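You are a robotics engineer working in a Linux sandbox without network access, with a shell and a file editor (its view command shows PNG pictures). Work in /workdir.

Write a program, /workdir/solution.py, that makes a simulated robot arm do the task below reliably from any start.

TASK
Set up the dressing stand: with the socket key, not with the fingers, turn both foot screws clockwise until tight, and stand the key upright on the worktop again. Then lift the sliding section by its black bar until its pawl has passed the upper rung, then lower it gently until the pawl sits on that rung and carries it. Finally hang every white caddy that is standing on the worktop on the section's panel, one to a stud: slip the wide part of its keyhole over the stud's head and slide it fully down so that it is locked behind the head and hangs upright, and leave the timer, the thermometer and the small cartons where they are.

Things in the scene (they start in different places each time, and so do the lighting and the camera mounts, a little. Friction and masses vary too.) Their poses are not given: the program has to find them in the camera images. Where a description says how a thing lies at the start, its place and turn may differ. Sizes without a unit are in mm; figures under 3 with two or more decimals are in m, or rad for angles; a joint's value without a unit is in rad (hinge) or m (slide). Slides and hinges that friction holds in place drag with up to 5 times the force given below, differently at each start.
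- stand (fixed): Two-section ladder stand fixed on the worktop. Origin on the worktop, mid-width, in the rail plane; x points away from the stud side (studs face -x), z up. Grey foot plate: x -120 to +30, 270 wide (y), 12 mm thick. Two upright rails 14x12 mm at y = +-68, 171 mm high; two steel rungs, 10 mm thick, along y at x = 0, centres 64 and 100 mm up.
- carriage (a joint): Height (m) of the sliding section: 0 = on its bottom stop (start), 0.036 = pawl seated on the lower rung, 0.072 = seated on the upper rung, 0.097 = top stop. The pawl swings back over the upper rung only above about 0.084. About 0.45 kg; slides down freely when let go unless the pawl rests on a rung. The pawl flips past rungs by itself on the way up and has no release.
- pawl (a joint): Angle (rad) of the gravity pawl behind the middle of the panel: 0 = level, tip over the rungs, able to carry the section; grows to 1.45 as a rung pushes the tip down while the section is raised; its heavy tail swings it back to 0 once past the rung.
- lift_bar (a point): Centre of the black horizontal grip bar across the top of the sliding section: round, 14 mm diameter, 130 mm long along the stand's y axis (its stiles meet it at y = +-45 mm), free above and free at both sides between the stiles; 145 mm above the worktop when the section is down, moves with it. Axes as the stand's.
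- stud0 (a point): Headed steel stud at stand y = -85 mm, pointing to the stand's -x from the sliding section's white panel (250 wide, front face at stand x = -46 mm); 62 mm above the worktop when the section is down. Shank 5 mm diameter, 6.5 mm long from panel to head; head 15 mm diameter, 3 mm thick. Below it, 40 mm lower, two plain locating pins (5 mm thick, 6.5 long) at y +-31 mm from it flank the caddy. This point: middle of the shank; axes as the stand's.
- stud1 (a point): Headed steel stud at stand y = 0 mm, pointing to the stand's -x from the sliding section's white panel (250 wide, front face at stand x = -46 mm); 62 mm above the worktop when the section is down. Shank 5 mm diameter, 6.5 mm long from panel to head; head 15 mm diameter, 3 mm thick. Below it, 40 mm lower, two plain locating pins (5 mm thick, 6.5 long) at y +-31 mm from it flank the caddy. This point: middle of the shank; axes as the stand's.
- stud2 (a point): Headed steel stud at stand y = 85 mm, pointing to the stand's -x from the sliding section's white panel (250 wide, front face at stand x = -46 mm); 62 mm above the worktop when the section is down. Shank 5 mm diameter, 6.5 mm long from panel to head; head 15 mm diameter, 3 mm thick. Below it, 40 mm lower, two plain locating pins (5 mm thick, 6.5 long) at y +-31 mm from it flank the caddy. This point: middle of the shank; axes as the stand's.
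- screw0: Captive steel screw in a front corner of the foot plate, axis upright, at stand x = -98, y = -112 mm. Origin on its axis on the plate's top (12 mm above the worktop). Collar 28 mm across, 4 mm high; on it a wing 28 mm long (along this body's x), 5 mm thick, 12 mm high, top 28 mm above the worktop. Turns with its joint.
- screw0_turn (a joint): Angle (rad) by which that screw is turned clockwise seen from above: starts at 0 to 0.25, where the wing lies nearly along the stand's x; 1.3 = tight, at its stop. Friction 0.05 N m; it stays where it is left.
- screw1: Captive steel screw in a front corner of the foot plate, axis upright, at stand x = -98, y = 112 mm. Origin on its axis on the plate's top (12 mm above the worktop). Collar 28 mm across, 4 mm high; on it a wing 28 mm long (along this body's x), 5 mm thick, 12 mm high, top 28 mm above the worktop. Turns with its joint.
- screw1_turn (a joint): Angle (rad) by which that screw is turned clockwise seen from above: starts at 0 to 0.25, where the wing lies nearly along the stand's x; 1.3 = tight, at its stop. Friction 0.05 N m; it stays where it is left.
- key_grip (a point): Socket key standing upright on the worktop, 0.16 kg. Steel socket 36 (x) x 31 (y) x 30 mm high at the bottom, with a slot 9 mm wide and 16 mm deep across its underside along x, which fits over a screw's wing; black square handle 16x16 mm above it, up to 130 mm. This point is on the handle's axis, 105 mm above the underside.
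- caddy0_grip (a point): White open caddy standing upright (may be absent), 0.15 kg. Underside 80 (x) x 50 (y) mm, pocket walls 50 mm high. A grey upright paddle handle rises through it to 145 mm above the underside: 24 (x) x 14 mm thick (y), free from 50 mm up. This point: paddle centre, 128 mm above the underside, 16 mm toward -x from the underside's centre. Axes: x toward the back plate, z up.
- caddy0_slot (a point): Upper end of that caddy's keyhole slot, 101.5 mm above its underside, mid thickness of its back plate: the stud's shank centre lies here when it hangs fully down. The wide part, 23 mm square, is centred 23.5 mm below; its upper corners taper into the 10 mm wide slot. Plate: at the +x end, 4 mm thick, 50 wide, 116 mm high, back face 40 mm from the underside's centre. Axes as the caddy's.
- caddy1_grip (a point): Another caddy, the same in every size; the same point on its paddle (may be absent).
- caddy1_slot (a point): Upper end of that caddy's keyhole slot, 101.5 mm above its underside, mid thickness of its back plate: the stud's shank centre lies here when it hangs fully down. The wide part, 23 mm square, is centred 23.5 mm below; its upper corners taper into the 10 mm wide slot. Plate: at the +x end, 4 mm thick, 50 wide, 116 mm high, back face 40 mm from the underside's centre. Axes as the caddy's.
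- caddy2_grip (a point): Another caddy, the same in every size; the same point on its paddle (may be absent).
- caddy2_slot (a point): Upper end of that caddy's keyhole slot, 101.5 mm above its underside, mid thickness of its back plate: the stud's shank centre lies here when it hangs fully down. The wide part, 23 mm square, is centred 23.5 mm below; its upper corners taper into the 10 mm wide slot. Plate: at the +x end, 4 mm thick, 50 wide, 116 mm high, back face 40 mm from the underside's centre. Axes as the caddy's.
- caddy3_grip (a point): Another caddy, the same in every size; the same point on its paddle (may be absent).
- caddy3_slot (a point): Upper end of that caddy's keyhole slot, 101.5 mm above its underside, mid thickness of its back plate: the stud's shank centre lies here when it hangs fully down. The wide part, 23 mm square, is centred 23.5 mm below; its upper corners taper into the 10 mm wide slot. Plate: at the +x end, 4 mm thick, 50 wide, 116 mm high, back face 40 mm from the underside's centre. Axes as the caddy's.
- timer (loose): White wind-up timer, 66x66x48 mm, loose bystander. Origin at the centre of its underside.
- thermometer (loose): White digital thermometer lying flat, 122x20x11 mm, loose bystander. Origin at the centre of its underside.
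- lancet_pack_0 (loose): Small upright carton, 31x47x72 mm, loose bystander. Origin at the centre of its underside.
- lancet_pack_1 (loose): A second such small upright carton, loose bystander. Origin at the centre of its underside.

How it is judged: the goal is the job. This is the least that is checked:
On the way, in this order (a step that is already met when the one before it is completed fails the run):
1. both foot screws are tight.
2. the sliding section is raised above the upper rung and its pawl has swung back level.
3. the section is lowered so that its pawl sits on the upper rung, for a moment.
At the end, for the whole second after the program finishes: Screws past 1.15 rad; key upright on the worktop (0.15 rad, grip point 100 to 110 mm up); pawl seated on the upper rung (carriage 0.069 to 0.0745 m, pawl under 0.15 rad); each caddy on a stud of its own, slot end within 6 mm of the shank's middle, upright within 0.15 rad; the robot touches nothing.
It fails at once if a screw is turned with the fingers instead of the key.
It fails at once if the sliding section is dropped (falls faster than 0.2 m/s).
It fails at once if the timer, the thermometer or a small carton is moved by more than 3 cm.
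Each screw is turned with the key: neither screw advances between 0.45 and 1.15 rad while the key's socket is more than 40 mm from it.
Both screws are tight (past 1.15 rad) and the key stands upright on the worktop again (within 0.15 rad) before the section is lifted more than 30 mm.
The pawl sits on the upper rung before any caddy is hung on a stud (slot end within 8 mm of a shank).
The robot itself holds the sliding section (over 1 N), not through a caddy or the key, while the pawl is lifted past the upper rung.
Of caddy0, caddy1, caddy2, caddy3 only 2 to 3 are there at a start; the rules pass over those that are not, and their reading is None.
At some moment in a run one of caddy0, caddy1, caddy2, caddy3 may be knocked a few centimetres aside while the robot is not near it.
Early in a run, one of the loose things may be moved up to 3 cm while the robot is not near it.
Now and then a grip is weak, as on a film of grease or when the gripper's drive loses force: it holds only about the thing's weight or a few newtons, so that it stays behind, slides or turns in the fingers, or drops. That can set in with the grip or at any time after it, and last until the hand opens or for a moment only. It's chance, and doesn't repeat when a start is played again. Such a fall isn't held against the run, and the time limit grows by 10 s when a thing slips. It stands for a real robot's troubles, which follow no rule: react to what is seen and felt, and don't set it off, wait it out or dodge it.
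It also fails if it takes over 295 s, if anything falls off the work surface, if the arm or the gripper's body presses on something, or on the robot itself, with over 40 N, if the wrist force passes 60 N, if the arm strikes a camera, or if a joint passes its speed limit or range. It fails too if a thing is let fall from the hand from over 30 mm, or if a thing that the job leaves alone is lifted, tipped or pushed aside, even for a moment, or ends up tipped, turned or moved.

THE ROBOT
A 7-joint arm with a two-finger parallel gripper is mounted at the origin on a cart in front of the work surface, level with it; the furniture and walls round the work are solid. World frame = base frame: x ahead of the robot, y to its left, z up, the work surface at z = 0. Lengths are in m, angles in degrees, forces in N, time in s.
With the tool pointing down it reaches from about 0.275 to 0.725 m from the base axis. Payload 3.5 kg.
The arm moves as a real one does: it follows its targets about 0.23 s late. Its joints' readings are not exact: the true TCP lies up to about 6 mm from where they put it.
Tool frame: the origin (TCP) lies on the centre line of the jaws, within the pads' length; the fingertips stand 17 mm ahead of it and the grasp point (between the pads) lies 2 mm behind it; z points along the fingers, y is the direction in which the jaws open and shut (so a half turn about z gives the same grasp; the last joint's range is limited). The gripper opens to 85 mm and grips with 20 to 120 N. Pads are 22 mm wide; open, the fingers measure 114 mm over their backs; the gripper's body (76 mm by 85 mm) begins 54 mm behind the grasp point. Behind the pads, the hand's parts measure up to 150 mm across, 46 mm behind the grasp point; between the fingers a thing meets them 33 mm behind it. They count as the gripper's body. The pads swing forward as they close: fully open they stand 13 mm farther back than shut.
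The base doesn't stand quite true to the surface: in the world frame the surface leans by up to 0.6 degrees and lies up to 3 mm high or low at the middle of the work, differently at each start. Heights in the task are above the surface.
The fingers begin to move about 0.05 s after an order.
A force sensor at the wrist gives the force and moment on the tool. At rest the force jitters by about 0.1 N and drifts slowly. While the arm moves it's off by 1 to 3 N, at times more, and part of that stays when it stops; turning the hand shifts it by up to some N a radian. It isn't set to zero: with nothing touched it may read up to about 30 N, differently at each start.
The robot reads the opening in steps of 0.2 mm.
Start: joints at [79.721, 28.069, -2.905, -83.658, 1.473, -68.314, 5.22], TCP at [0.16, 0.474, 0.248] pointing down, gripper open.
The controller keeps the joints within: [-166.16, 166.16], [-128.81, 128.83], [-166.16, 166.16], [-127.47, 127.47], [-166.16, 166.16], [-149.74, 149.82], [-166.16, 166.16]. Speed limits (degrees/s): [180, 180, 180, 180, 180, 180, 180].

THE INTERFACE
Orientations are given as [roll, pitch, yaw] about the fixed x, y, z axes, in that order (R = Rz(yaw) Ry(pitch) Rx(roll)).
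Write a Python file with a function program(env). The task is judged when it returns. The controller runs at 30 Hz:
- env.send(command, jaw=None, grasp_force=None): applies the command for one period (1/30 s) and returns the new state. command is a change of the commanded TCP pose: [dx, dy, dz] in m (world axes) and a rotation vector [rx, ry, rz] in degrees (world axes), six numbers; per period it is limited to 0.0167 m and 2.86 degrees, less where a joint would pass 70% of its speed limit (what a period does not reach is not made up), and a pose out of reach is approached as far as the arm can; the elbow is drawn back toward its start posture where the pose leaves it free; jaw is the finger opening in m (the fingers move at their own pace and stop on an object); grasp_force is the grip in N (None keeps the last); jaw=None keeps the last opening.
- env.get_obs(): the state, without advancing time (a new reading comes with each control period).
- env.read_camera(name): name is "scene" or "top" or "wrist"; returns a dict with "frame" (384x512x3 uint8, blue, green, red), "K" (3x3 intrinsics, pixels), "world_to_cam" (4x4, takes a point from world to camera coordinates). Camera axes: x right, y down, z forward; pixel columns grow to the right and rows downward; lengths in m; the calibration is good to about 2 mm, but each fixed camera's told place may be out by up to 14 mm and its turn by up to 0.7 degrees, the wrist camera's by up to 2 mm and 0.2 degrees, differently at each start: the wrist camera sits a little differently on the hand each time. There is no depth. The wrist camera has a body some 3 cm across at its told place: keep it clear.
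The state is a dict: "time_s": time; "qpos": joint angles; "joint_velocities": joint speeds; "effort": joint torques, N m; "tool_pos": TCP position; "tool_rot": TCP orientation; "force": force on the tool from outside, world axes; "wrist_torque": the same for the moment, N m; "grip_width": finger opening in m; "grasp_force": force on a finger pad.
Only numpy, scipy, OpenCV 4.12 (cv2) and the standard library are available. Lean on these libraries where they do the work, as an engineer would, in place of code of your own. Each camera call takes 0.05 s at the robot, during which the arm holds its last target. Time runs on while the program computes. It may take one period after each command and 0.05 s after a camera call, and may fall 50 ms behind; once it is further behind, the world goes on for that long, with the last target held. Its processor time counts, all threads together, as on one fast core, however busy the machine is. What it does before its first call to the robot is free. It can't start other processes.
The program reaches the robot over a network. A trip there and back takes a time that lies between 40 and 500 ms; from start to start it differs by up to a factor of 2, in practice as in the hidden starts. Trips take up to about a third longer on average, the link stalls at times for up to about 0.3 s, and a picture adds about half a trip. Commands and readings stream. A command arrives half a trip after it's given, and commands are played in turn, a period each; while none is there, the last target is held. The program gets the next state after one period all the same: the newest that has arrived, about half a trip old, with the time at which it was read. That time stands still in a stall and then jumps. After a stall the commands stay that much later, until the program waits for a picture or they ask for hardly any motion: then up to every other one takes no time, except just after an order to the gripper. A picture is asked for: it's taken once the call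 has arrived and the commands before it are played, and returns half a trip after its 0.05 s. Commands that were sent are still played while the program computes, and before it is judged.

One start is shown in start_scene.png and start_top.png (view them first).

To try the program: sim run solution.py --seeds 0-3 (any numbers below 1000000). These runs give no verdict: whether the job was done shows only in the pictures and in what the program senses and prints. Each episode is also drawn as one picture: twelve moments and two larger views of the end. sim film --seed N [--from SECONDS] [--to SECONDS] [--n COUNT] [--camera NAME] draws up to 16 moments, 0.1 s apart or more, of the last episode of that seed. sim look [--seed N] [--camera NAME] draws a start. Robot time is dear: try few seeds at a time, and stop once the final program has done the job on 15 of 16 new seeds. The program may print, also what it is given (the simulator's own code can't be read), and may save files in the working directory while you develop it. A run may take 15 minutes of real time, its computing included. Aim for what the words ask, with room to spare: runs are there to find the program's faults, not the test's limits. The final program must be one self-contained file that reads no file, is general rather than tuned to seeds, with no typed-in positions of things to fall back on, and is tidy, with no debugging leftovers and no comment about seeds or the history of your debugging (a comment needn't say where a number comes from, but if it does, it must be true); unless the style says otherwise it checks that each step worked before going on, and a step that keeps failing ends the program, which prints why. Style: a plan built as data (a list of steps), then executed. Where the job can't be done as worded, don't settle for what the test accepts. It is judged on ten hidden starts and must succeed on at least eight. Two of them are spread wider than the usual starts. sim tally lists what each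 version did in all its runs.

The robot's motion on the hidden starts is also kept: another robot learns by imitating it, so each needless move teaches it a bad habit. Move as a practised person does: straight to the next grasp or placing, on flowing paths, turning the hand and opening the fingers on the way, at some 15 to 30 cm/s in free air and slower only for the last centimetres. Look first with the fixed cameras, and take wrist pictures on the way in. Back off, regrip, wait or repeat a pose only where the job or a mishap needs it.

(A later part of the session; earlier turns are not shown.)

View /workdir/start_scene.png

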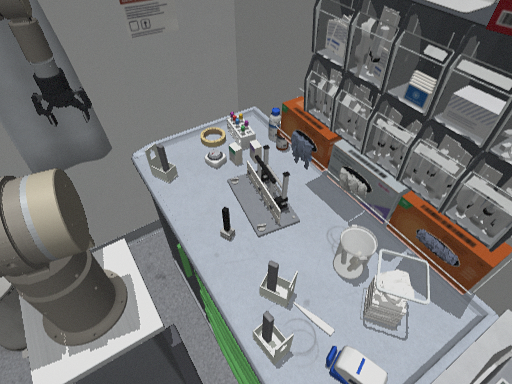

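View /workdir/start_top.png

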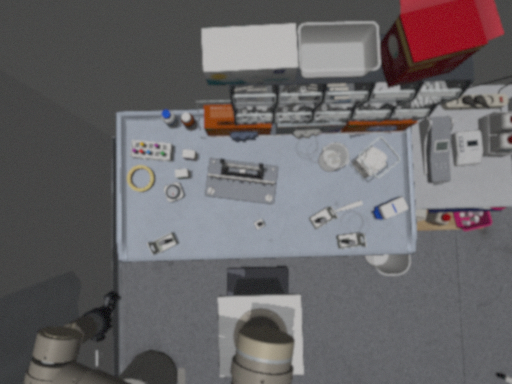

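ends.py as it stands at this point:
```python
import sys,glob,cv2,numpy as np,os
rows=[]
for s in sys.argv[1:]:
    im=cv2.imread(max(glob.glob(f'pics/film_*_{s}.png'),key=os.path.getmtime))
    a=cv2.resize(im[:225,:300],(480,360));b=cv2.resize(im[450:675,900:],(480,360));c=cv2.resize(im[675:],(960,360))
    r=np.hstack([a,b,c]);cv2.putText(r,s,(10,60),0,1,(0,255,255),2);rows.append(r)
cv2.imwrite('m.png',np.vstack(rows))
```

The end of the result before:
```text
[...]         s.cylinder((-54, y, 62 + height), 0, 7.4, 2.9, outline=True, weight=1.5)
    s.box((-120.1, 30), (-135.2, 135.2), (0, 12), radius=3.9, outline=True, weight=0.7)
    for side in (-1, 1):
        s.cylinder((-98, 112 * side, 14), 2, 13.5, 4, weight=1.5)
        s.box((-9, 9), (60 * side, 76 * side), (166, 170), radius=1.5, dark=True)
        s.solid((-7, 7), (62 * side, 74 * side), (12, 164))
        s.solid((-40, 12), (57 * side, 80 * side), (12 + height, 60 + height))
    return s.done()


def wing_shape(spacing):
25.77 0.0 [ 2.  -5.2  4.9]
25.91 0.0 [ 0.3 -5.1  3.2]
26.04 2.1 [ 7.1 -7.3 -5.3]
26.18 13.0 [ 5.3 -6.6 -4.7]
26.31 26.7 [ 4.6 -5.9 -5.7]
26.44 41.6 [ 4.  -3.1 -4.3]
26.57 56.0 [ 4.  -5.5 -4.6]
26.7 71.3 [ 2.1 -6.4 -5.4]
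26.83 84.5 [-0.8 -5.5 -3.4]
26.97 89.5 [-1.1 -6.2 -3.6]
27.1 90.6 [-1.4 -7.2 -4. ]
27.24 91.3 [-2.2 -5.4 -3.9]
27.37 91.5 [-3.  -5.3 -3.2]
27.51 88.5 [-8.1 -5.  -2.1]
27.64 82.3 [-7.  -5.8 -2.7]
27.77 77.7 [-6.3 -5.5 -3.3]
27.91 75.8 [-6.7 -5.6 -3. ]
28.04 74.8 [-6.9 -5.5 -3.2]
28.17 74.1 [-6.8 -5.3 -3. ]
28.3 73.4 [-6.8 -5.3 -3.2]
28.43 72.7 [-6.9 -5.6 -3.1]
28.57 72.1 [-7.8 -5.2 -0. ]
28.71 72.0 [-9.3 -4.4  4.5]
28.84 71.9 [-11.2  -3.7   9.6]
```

```bash
cd /workdir && sim run solution.py --seeds 200-203 > g1.txt; grep -vE "^ +[0-9.]+ s  |printed|drawn" g1.txt; python3 ends.py 200 201 202 203
```

View /workdir/m.png

```text
seed 200: ran (58.94 s, 0.92 s of it while the program computed)
  peaks (forces smoothed over 0.04 s; joint_speed as a share of its limit): {'wrist_N': 16.47, 'joint_speed': 0.56}
    Done.
seed 201: ran (65.38 s, 0.82 s of it while the program computed)
  peaks (forces smoothed over 0.04 s; joint_speed as a share of its limit): {'wrist_N': 22.71, 'joint_speed': 0.5}
    Done.
seed 202: ran (62.3 s, 0.82 s of it while the program computed)
  peaks (forces smoothed over 0.04 s; joint_speed as a share of its limit): {'wrist_N': 19.63, 'joint_speed': 0.55}
    Done.
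seed 203: ran (50.87 s, 1.18 s of it while the program computed)
  peaks (forces smoothed over 0.04 s; joint_speed as a share of its limit): {'wrist_N': 18.3, 'joint_speed': 0.53}
    Done.
4 run
```

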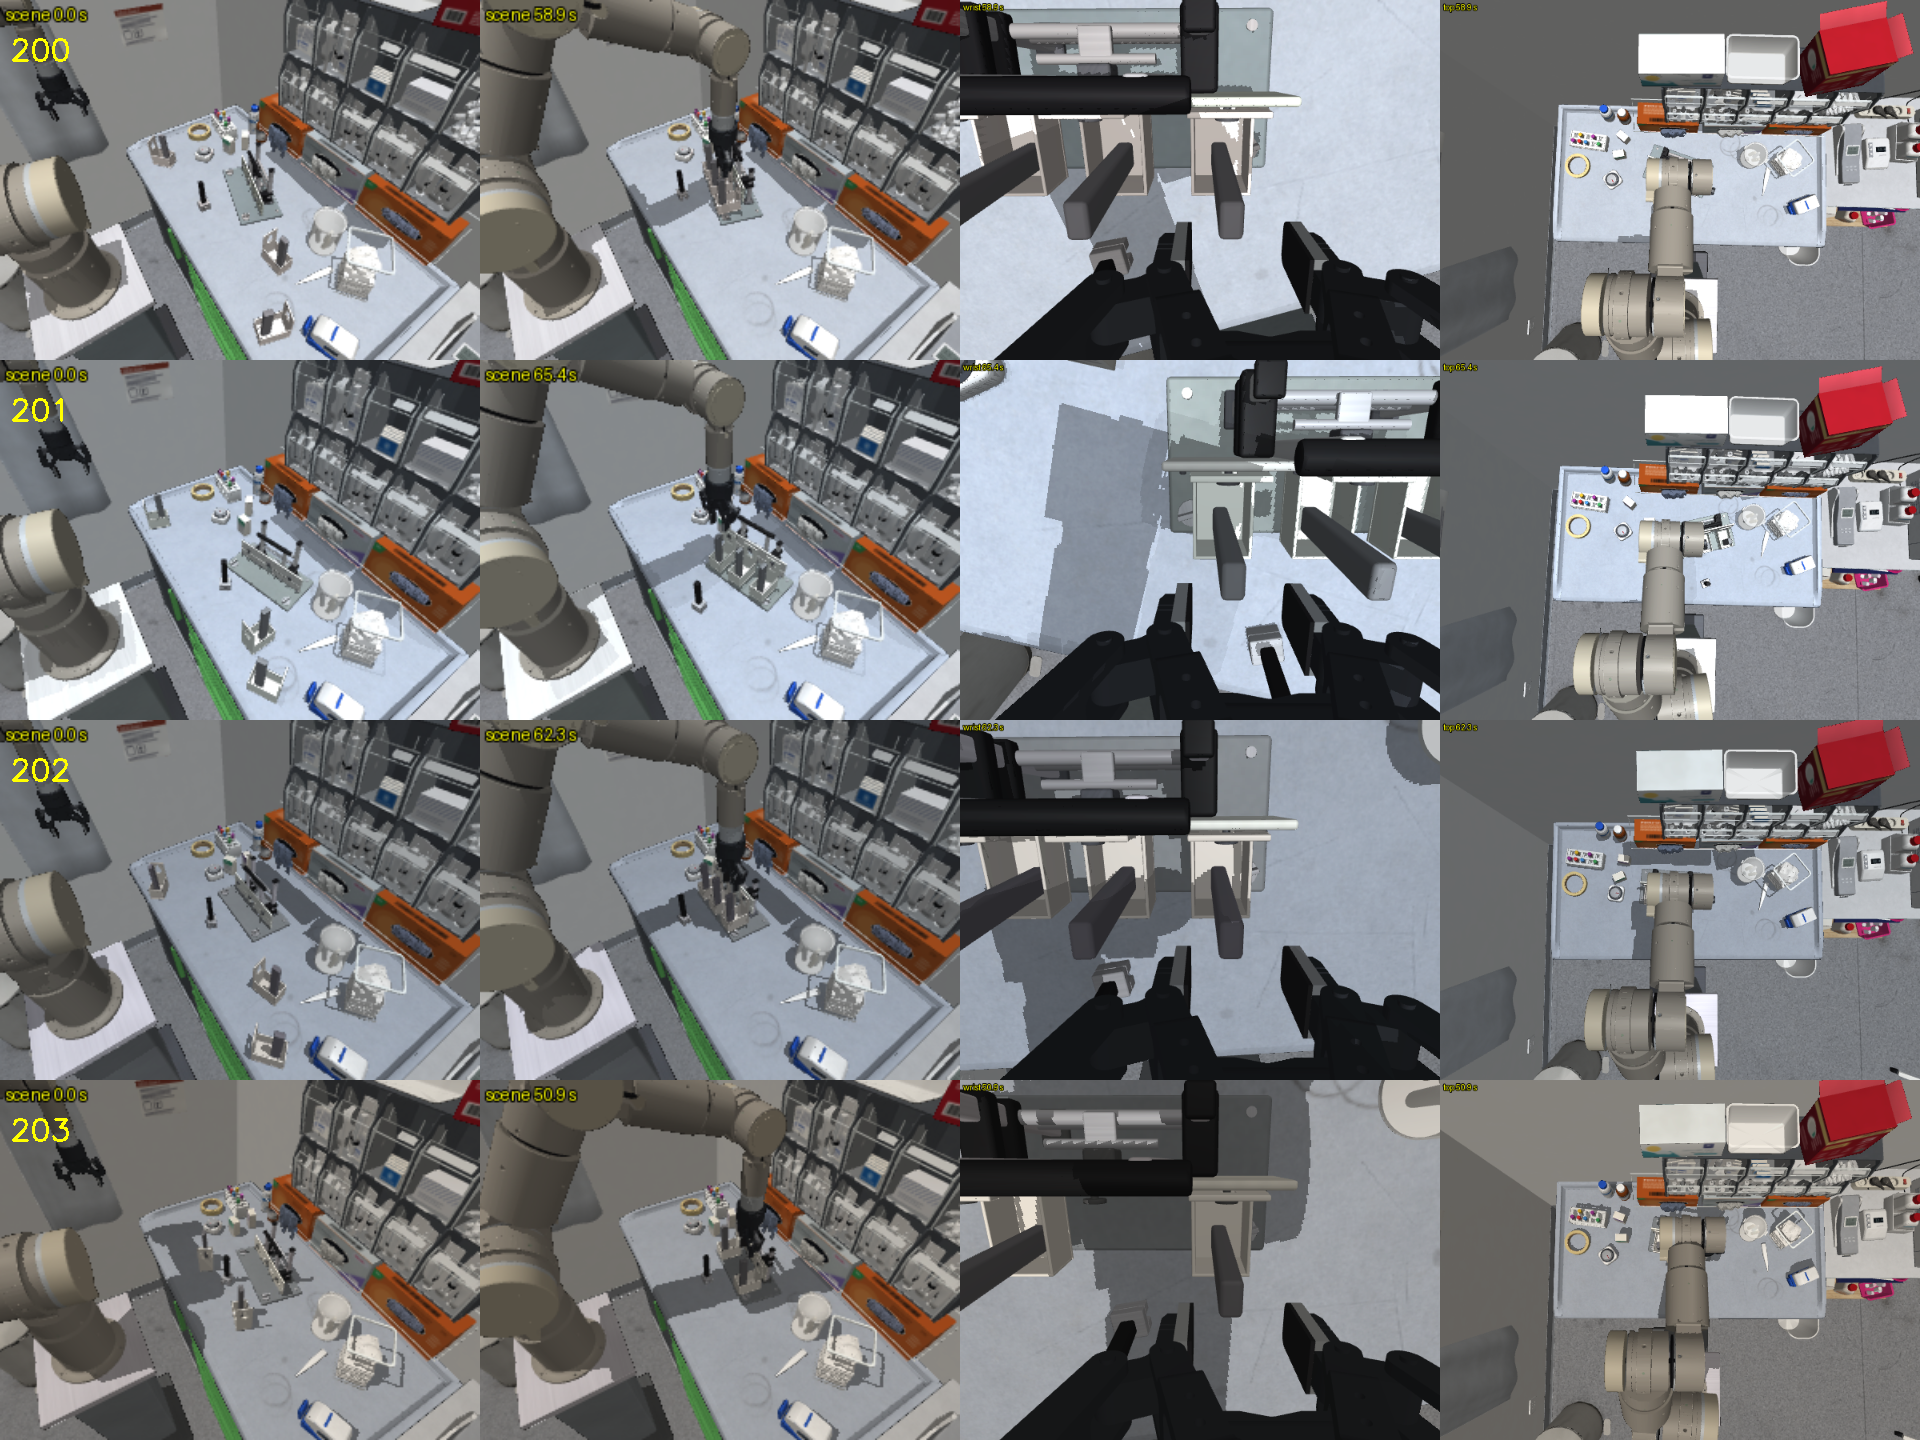

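```bash
cd /workdir && sim run solution.py --seeds 204-207 > g2.txt; grep -vE "^ +[0-9.]+ s  |printed|drawn" g2.txt; python3 ends.py 204 205 206 207
```

View /workdir/m.png

```text
seed 204: ran (49.71 s, 1.28 s of it while the program computed)
  peaks (forces smoothed over 0.04 s; joint_speed as a share of its limit): {'wrist_N': 15.61, 'joint_speed': 0.45}
    Done.
seed 205: ran (59.28 s, 0.84 s of it while the program computed)
  peaks (forces smoothed over 0.04 s; joint_speed as a share of its limit): {'wrist_N': 17.17, 'joint_speed': 0.45}
    Done.
seed 206: ran (48.59 s, 1.23 s of it while the program computed)
  peaks (forces smoothed over 0.04 s; joint_speed as a share of its limit): {'wrist_N': 14.52, 'joint_speed': 0.55}
    Done.
seed 207: ran (51.17 s, 1.17 s of it while the program computed)
  peaks (forces smoothed over 0.04 s; joint_speed as a share of its limit): {'wrist_N': 14.31, 'joint_speed': 0.54}
    Done.
4 run
```

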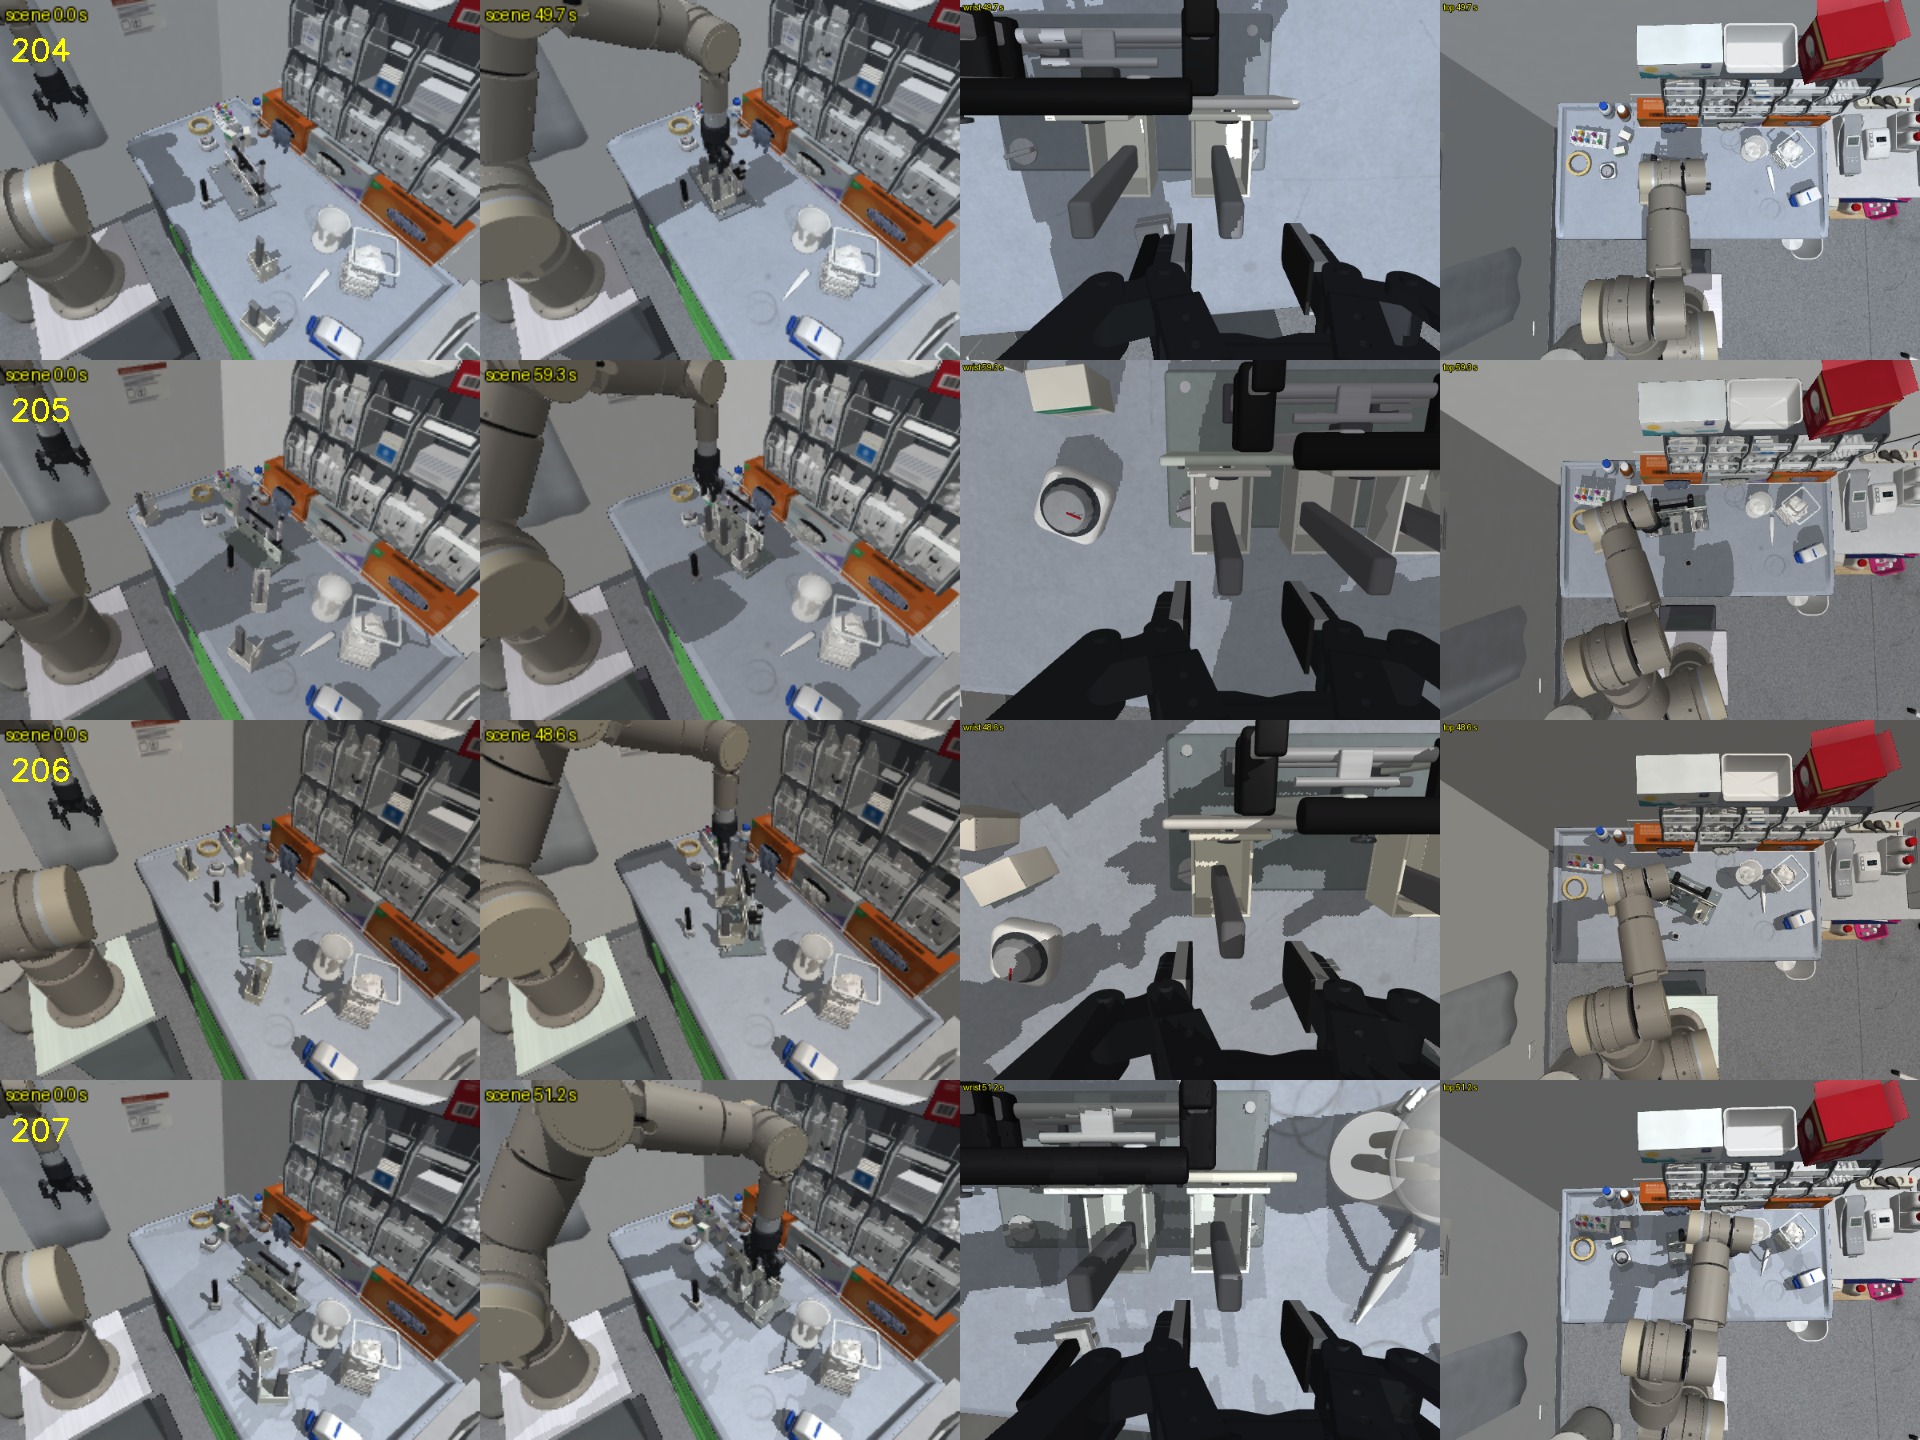

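```bash
cd /workdir && sim run solution.py --seeds 208-211 > g3.txt; grep -vE "^ +[0-9.]+ s  |printed|drawn" g3.txt; python3 ends.py 208 209 210 211
```

View /workdir/m.png

```text
seed 208: ran (48.05 s, 1.39 s of it while the program computed)
  peaks (forces smoothed over 0.04 s; joint_speed as a share of its limit): {'wrist_N': 24.15, 'joint_speed': 0.55}
    Done.
seed 209: ran (59.1 s, 0.72 s of it while the program computed)
  peaks (forces smoothed over 0.04 s; joint_speed as a share of its limit): {'wrist_N': 16.85, 'joint_speed': 0.52}
    Done.
seed 210: ran (58.16 s, 1.07 s of it while the program computed)
  peaks (forces smoothed over 0.04 s; joint_speed as a share of its limit): {'wrist_N': 23.09, 'joint_speed': 0.55}
    Done.
seed 211: ran (57.28 s, 1.31 s of it while the program computed)
  peaks (forces smoothed over 0.04 s; joint_speed as a share of its limit): {'wrist_N': 17.99, 'joint_speed': 0.54}
              failed: the caddy slipped in the fingers
    Done.
4 run
```

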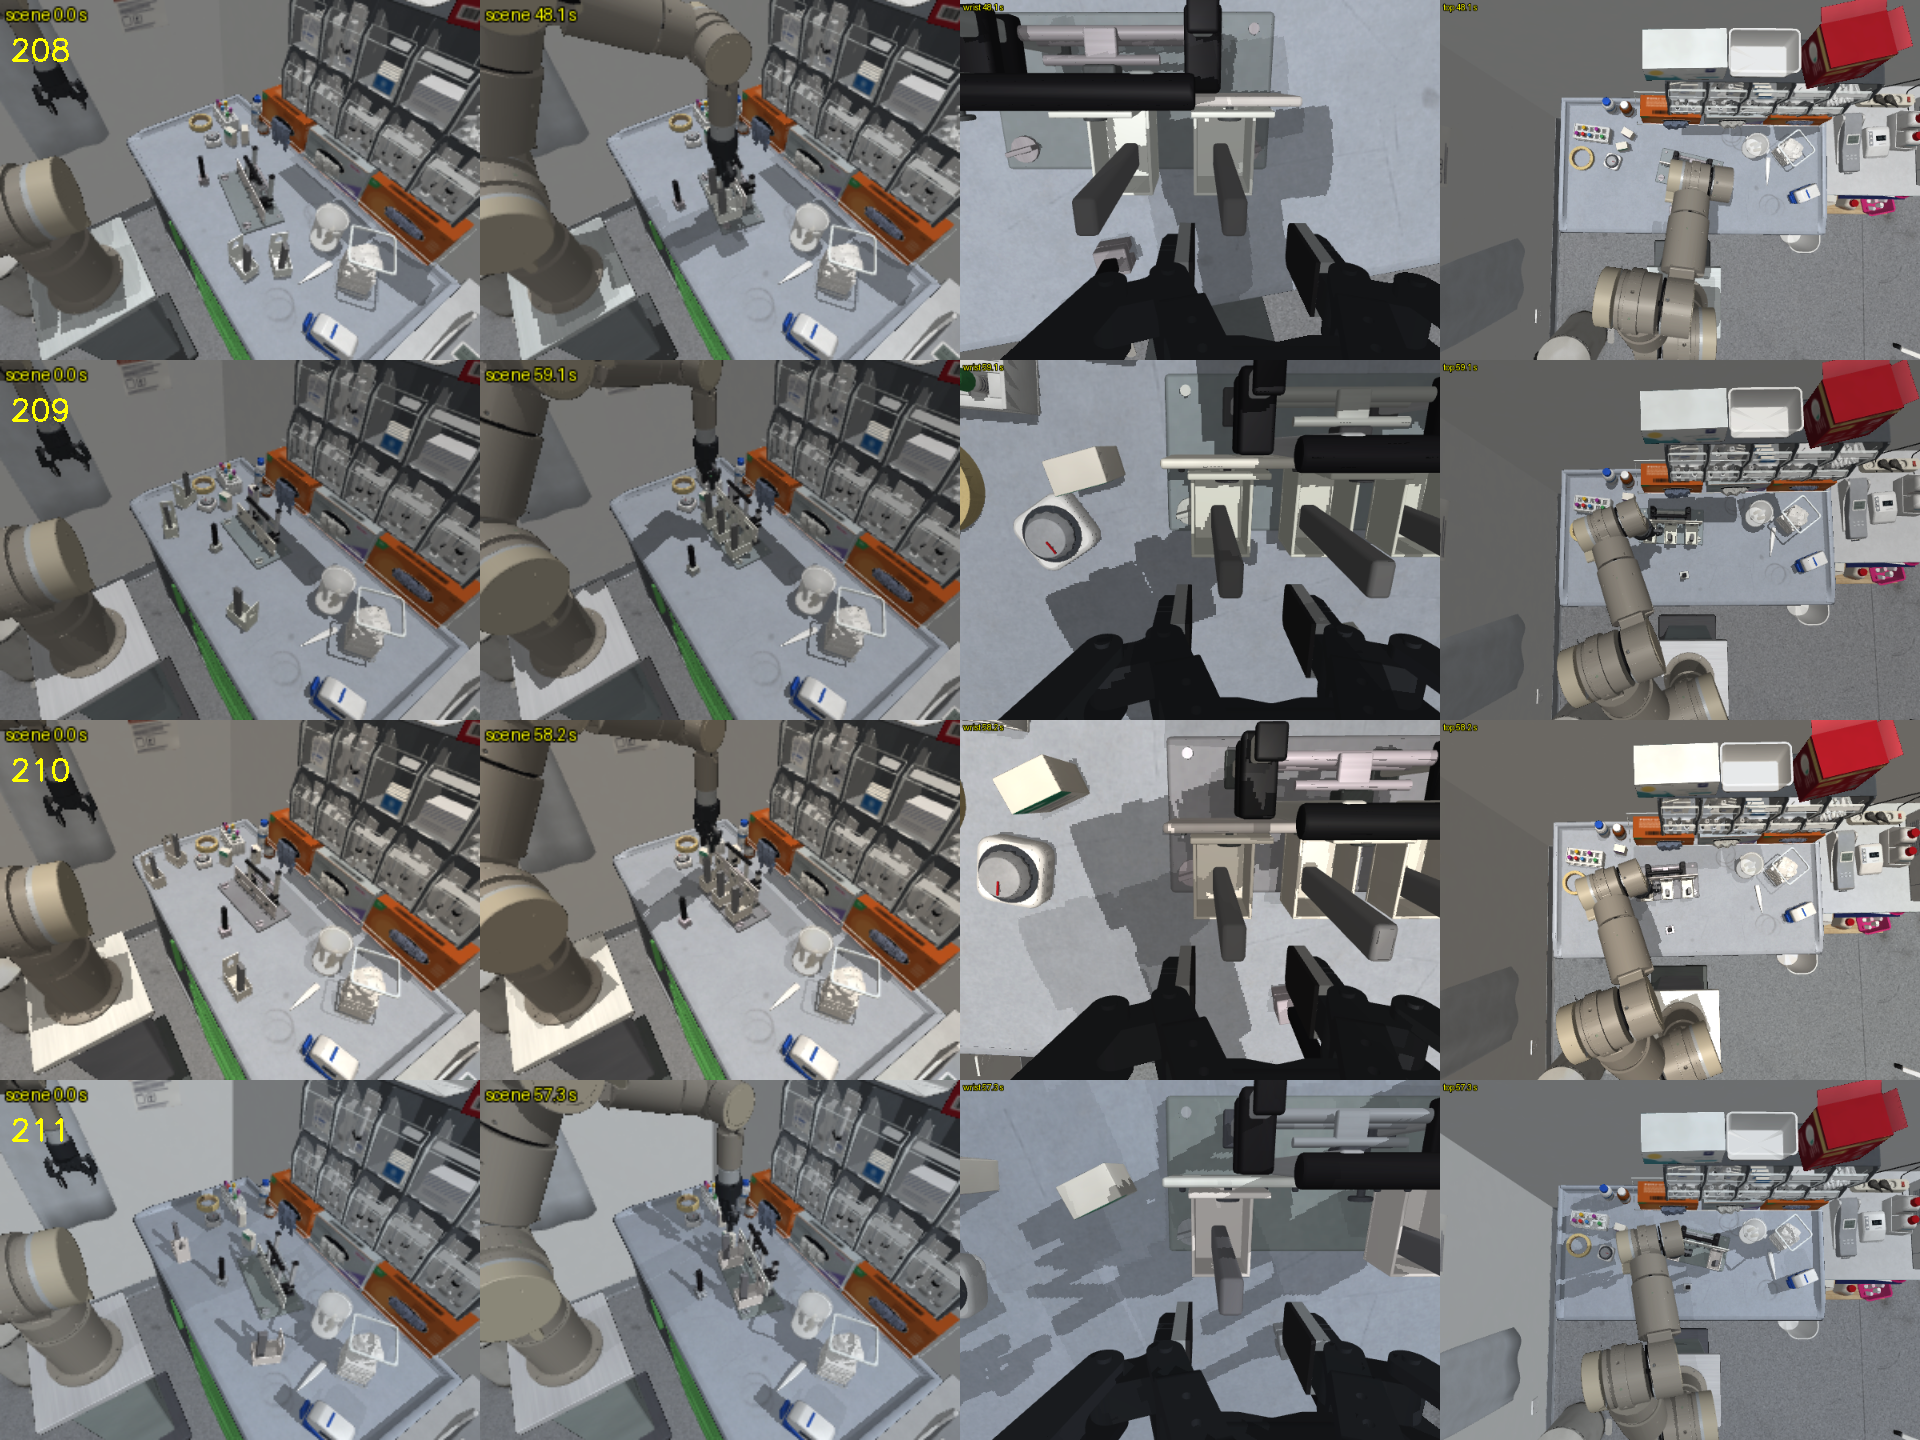

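```bash
cd /workdir && sim run solution.py --seeds 212-215 > g4.txt; grep -vE "^ +[0-9.]+ s  |printed|drawn" g4.txt; python3 ends.py 212 213 214 215; sim tally | tail -8
```

View /workdir/m.png

```text
seed 212: ran (53.61 s, 1.14 s of it while the program computed)
  peaks (forces smoothed over 0.04 s; joint_speed as a share of its limit): {'wrist_N': 23.13, 'joint_speed': 0.41}
    Done.
seed 213: ran (65.21 s, 1.11 s of it while the program computed)
  peaks (forces smoothed over 0.04 s; joint_speed as a share of its limit): {'wrist_N': 17.42, 'joint_speed': 0.55}
              failed: the caddy slipped in the fingers
    Done.
seed 214: ran (63.03 s, 1.05 s of it while the program computed)
  peaks (forces smoothed over 0.04 s; joint_speed as a share of its limit): {'wrist_N': 22.68, 'joint_speed': 0.39}
    Done.
seed 215: ran (50.58 s, 1.35 s of it while the program computed)
  peaks (forces smoothed over 0.04 s; joint_speed as a share of its limit): {'wrist_N': 16.28, 'joint_speed': 0.54}
    Done.
4 run
version 8, devsol.py: 6 runs, on seeds 4-6,10-12; peak wrist force 24 N, highest fall 0 mm, largest shift of a thing to be left alone 4 mm
version 9, devsol.py: 4 runs, on seeds 11,13-15; peak wrist force 35 N, highest fall 1 mm, largest shift of a thing to be left alone 0 mm
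version 10, devsol.py: 4 runs, on seeds 16-19; peak wrist force 24 N, highest fall 0 mm, largest shift of a thing to be left alone 0 mm
version 11, solution.py: 8 runs, on seeds 100-107; peak wrist force 62 N, highest fall 0 mm, largest shift of a thing to be left alone 0 mm
version 12, devsol.py: 1 runs, on seeds 106; peak wrist force 3 N, highest fall 0 mm, largest shift of a thing to be left alone 0 mm
version 13, devsol.py: 1 runs, on seeds 106; peak wrist force 39 N, highest fall 0 mm, largest shift of a thing to be left alone 0 mm
version 14, devsol.py: 1 runs, on seeds 106; peak wrist force 19 N, highest fall 0 mm, largest shift of a thing to be left alone 0 mm
version 15, solution.py as it stands: 16 runs, on seeds 200-215; peak wrist force 24 N, highest fall 0 mm, largest shift of a thing to be left alone 0 mm
```

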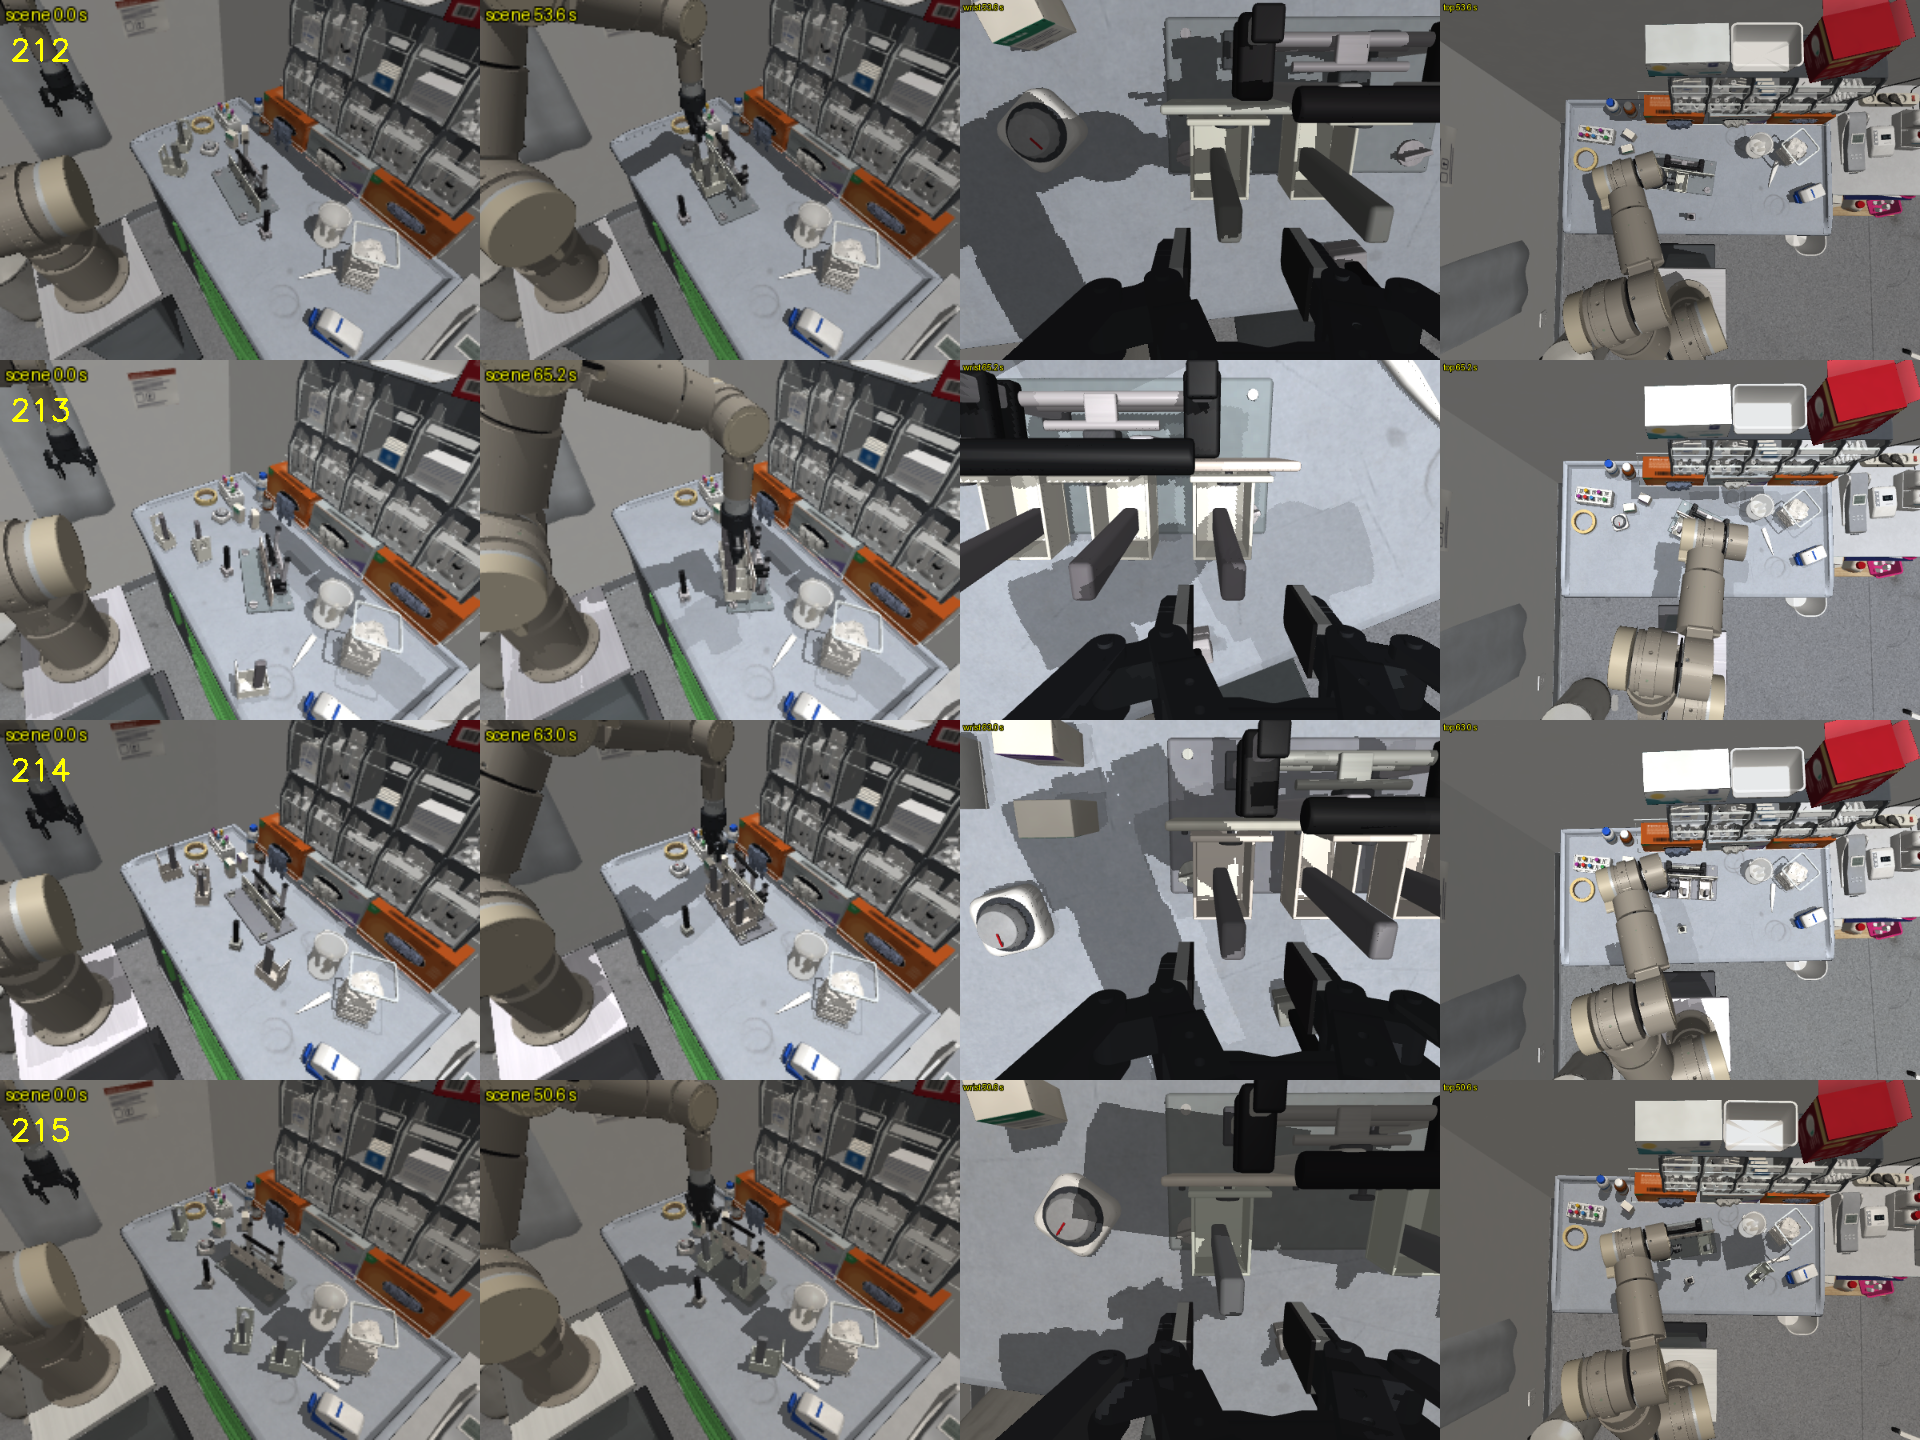

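```bash
cd /workdir && cp solution.py solution_v15.py; cat probe.py; ls d | tr '\n' ' '
```

```text
import numpy as np, cv2, pickle, time, os
def program(env):
    o=env.get_obs()
    out={'obs':o}
    for n in ['scene','top','wrist']:
        out[n]=env.read_camera(n)
    k=int(abs(out['top']['world_to_cam'][0,3])*1e7)
    print(k, env.get_obs()['time_s'])
    pickle.dump(out,open(f'/workdir/d/s_{k}.pkl','wb'))
ex0.pkl log0.pkl log1.pkl log10.pkl log106.pkl log11.pkl log12.pkl log13.pkl log14.pkl log15.pkl log16.pkl log17.pkl log18.pkl log19.pkl log2.pkl log3.pkl log4.pkl log5.pkl log6.pkl log7.pkl log8.pkl log9.pkl out0.txt out1.txt out10.txt out106.txt out11.txt out12.txt out13.txt out14.txt out15.txt out16.txt out17.txt out18.txt out19.txt out2.txt out3.txt out4.txt out5.txt out6.txt out7.txt out8.txt out9.txt start0.pkl start1.pkl start10.pkl start11.pkl start12.pkl start13.pkl start14.pkl start15.pkl start2.pkl start3.pkl start4.pkl start5.pkl start6.pkl start7.pkl start8.pkl start9.pkl
```

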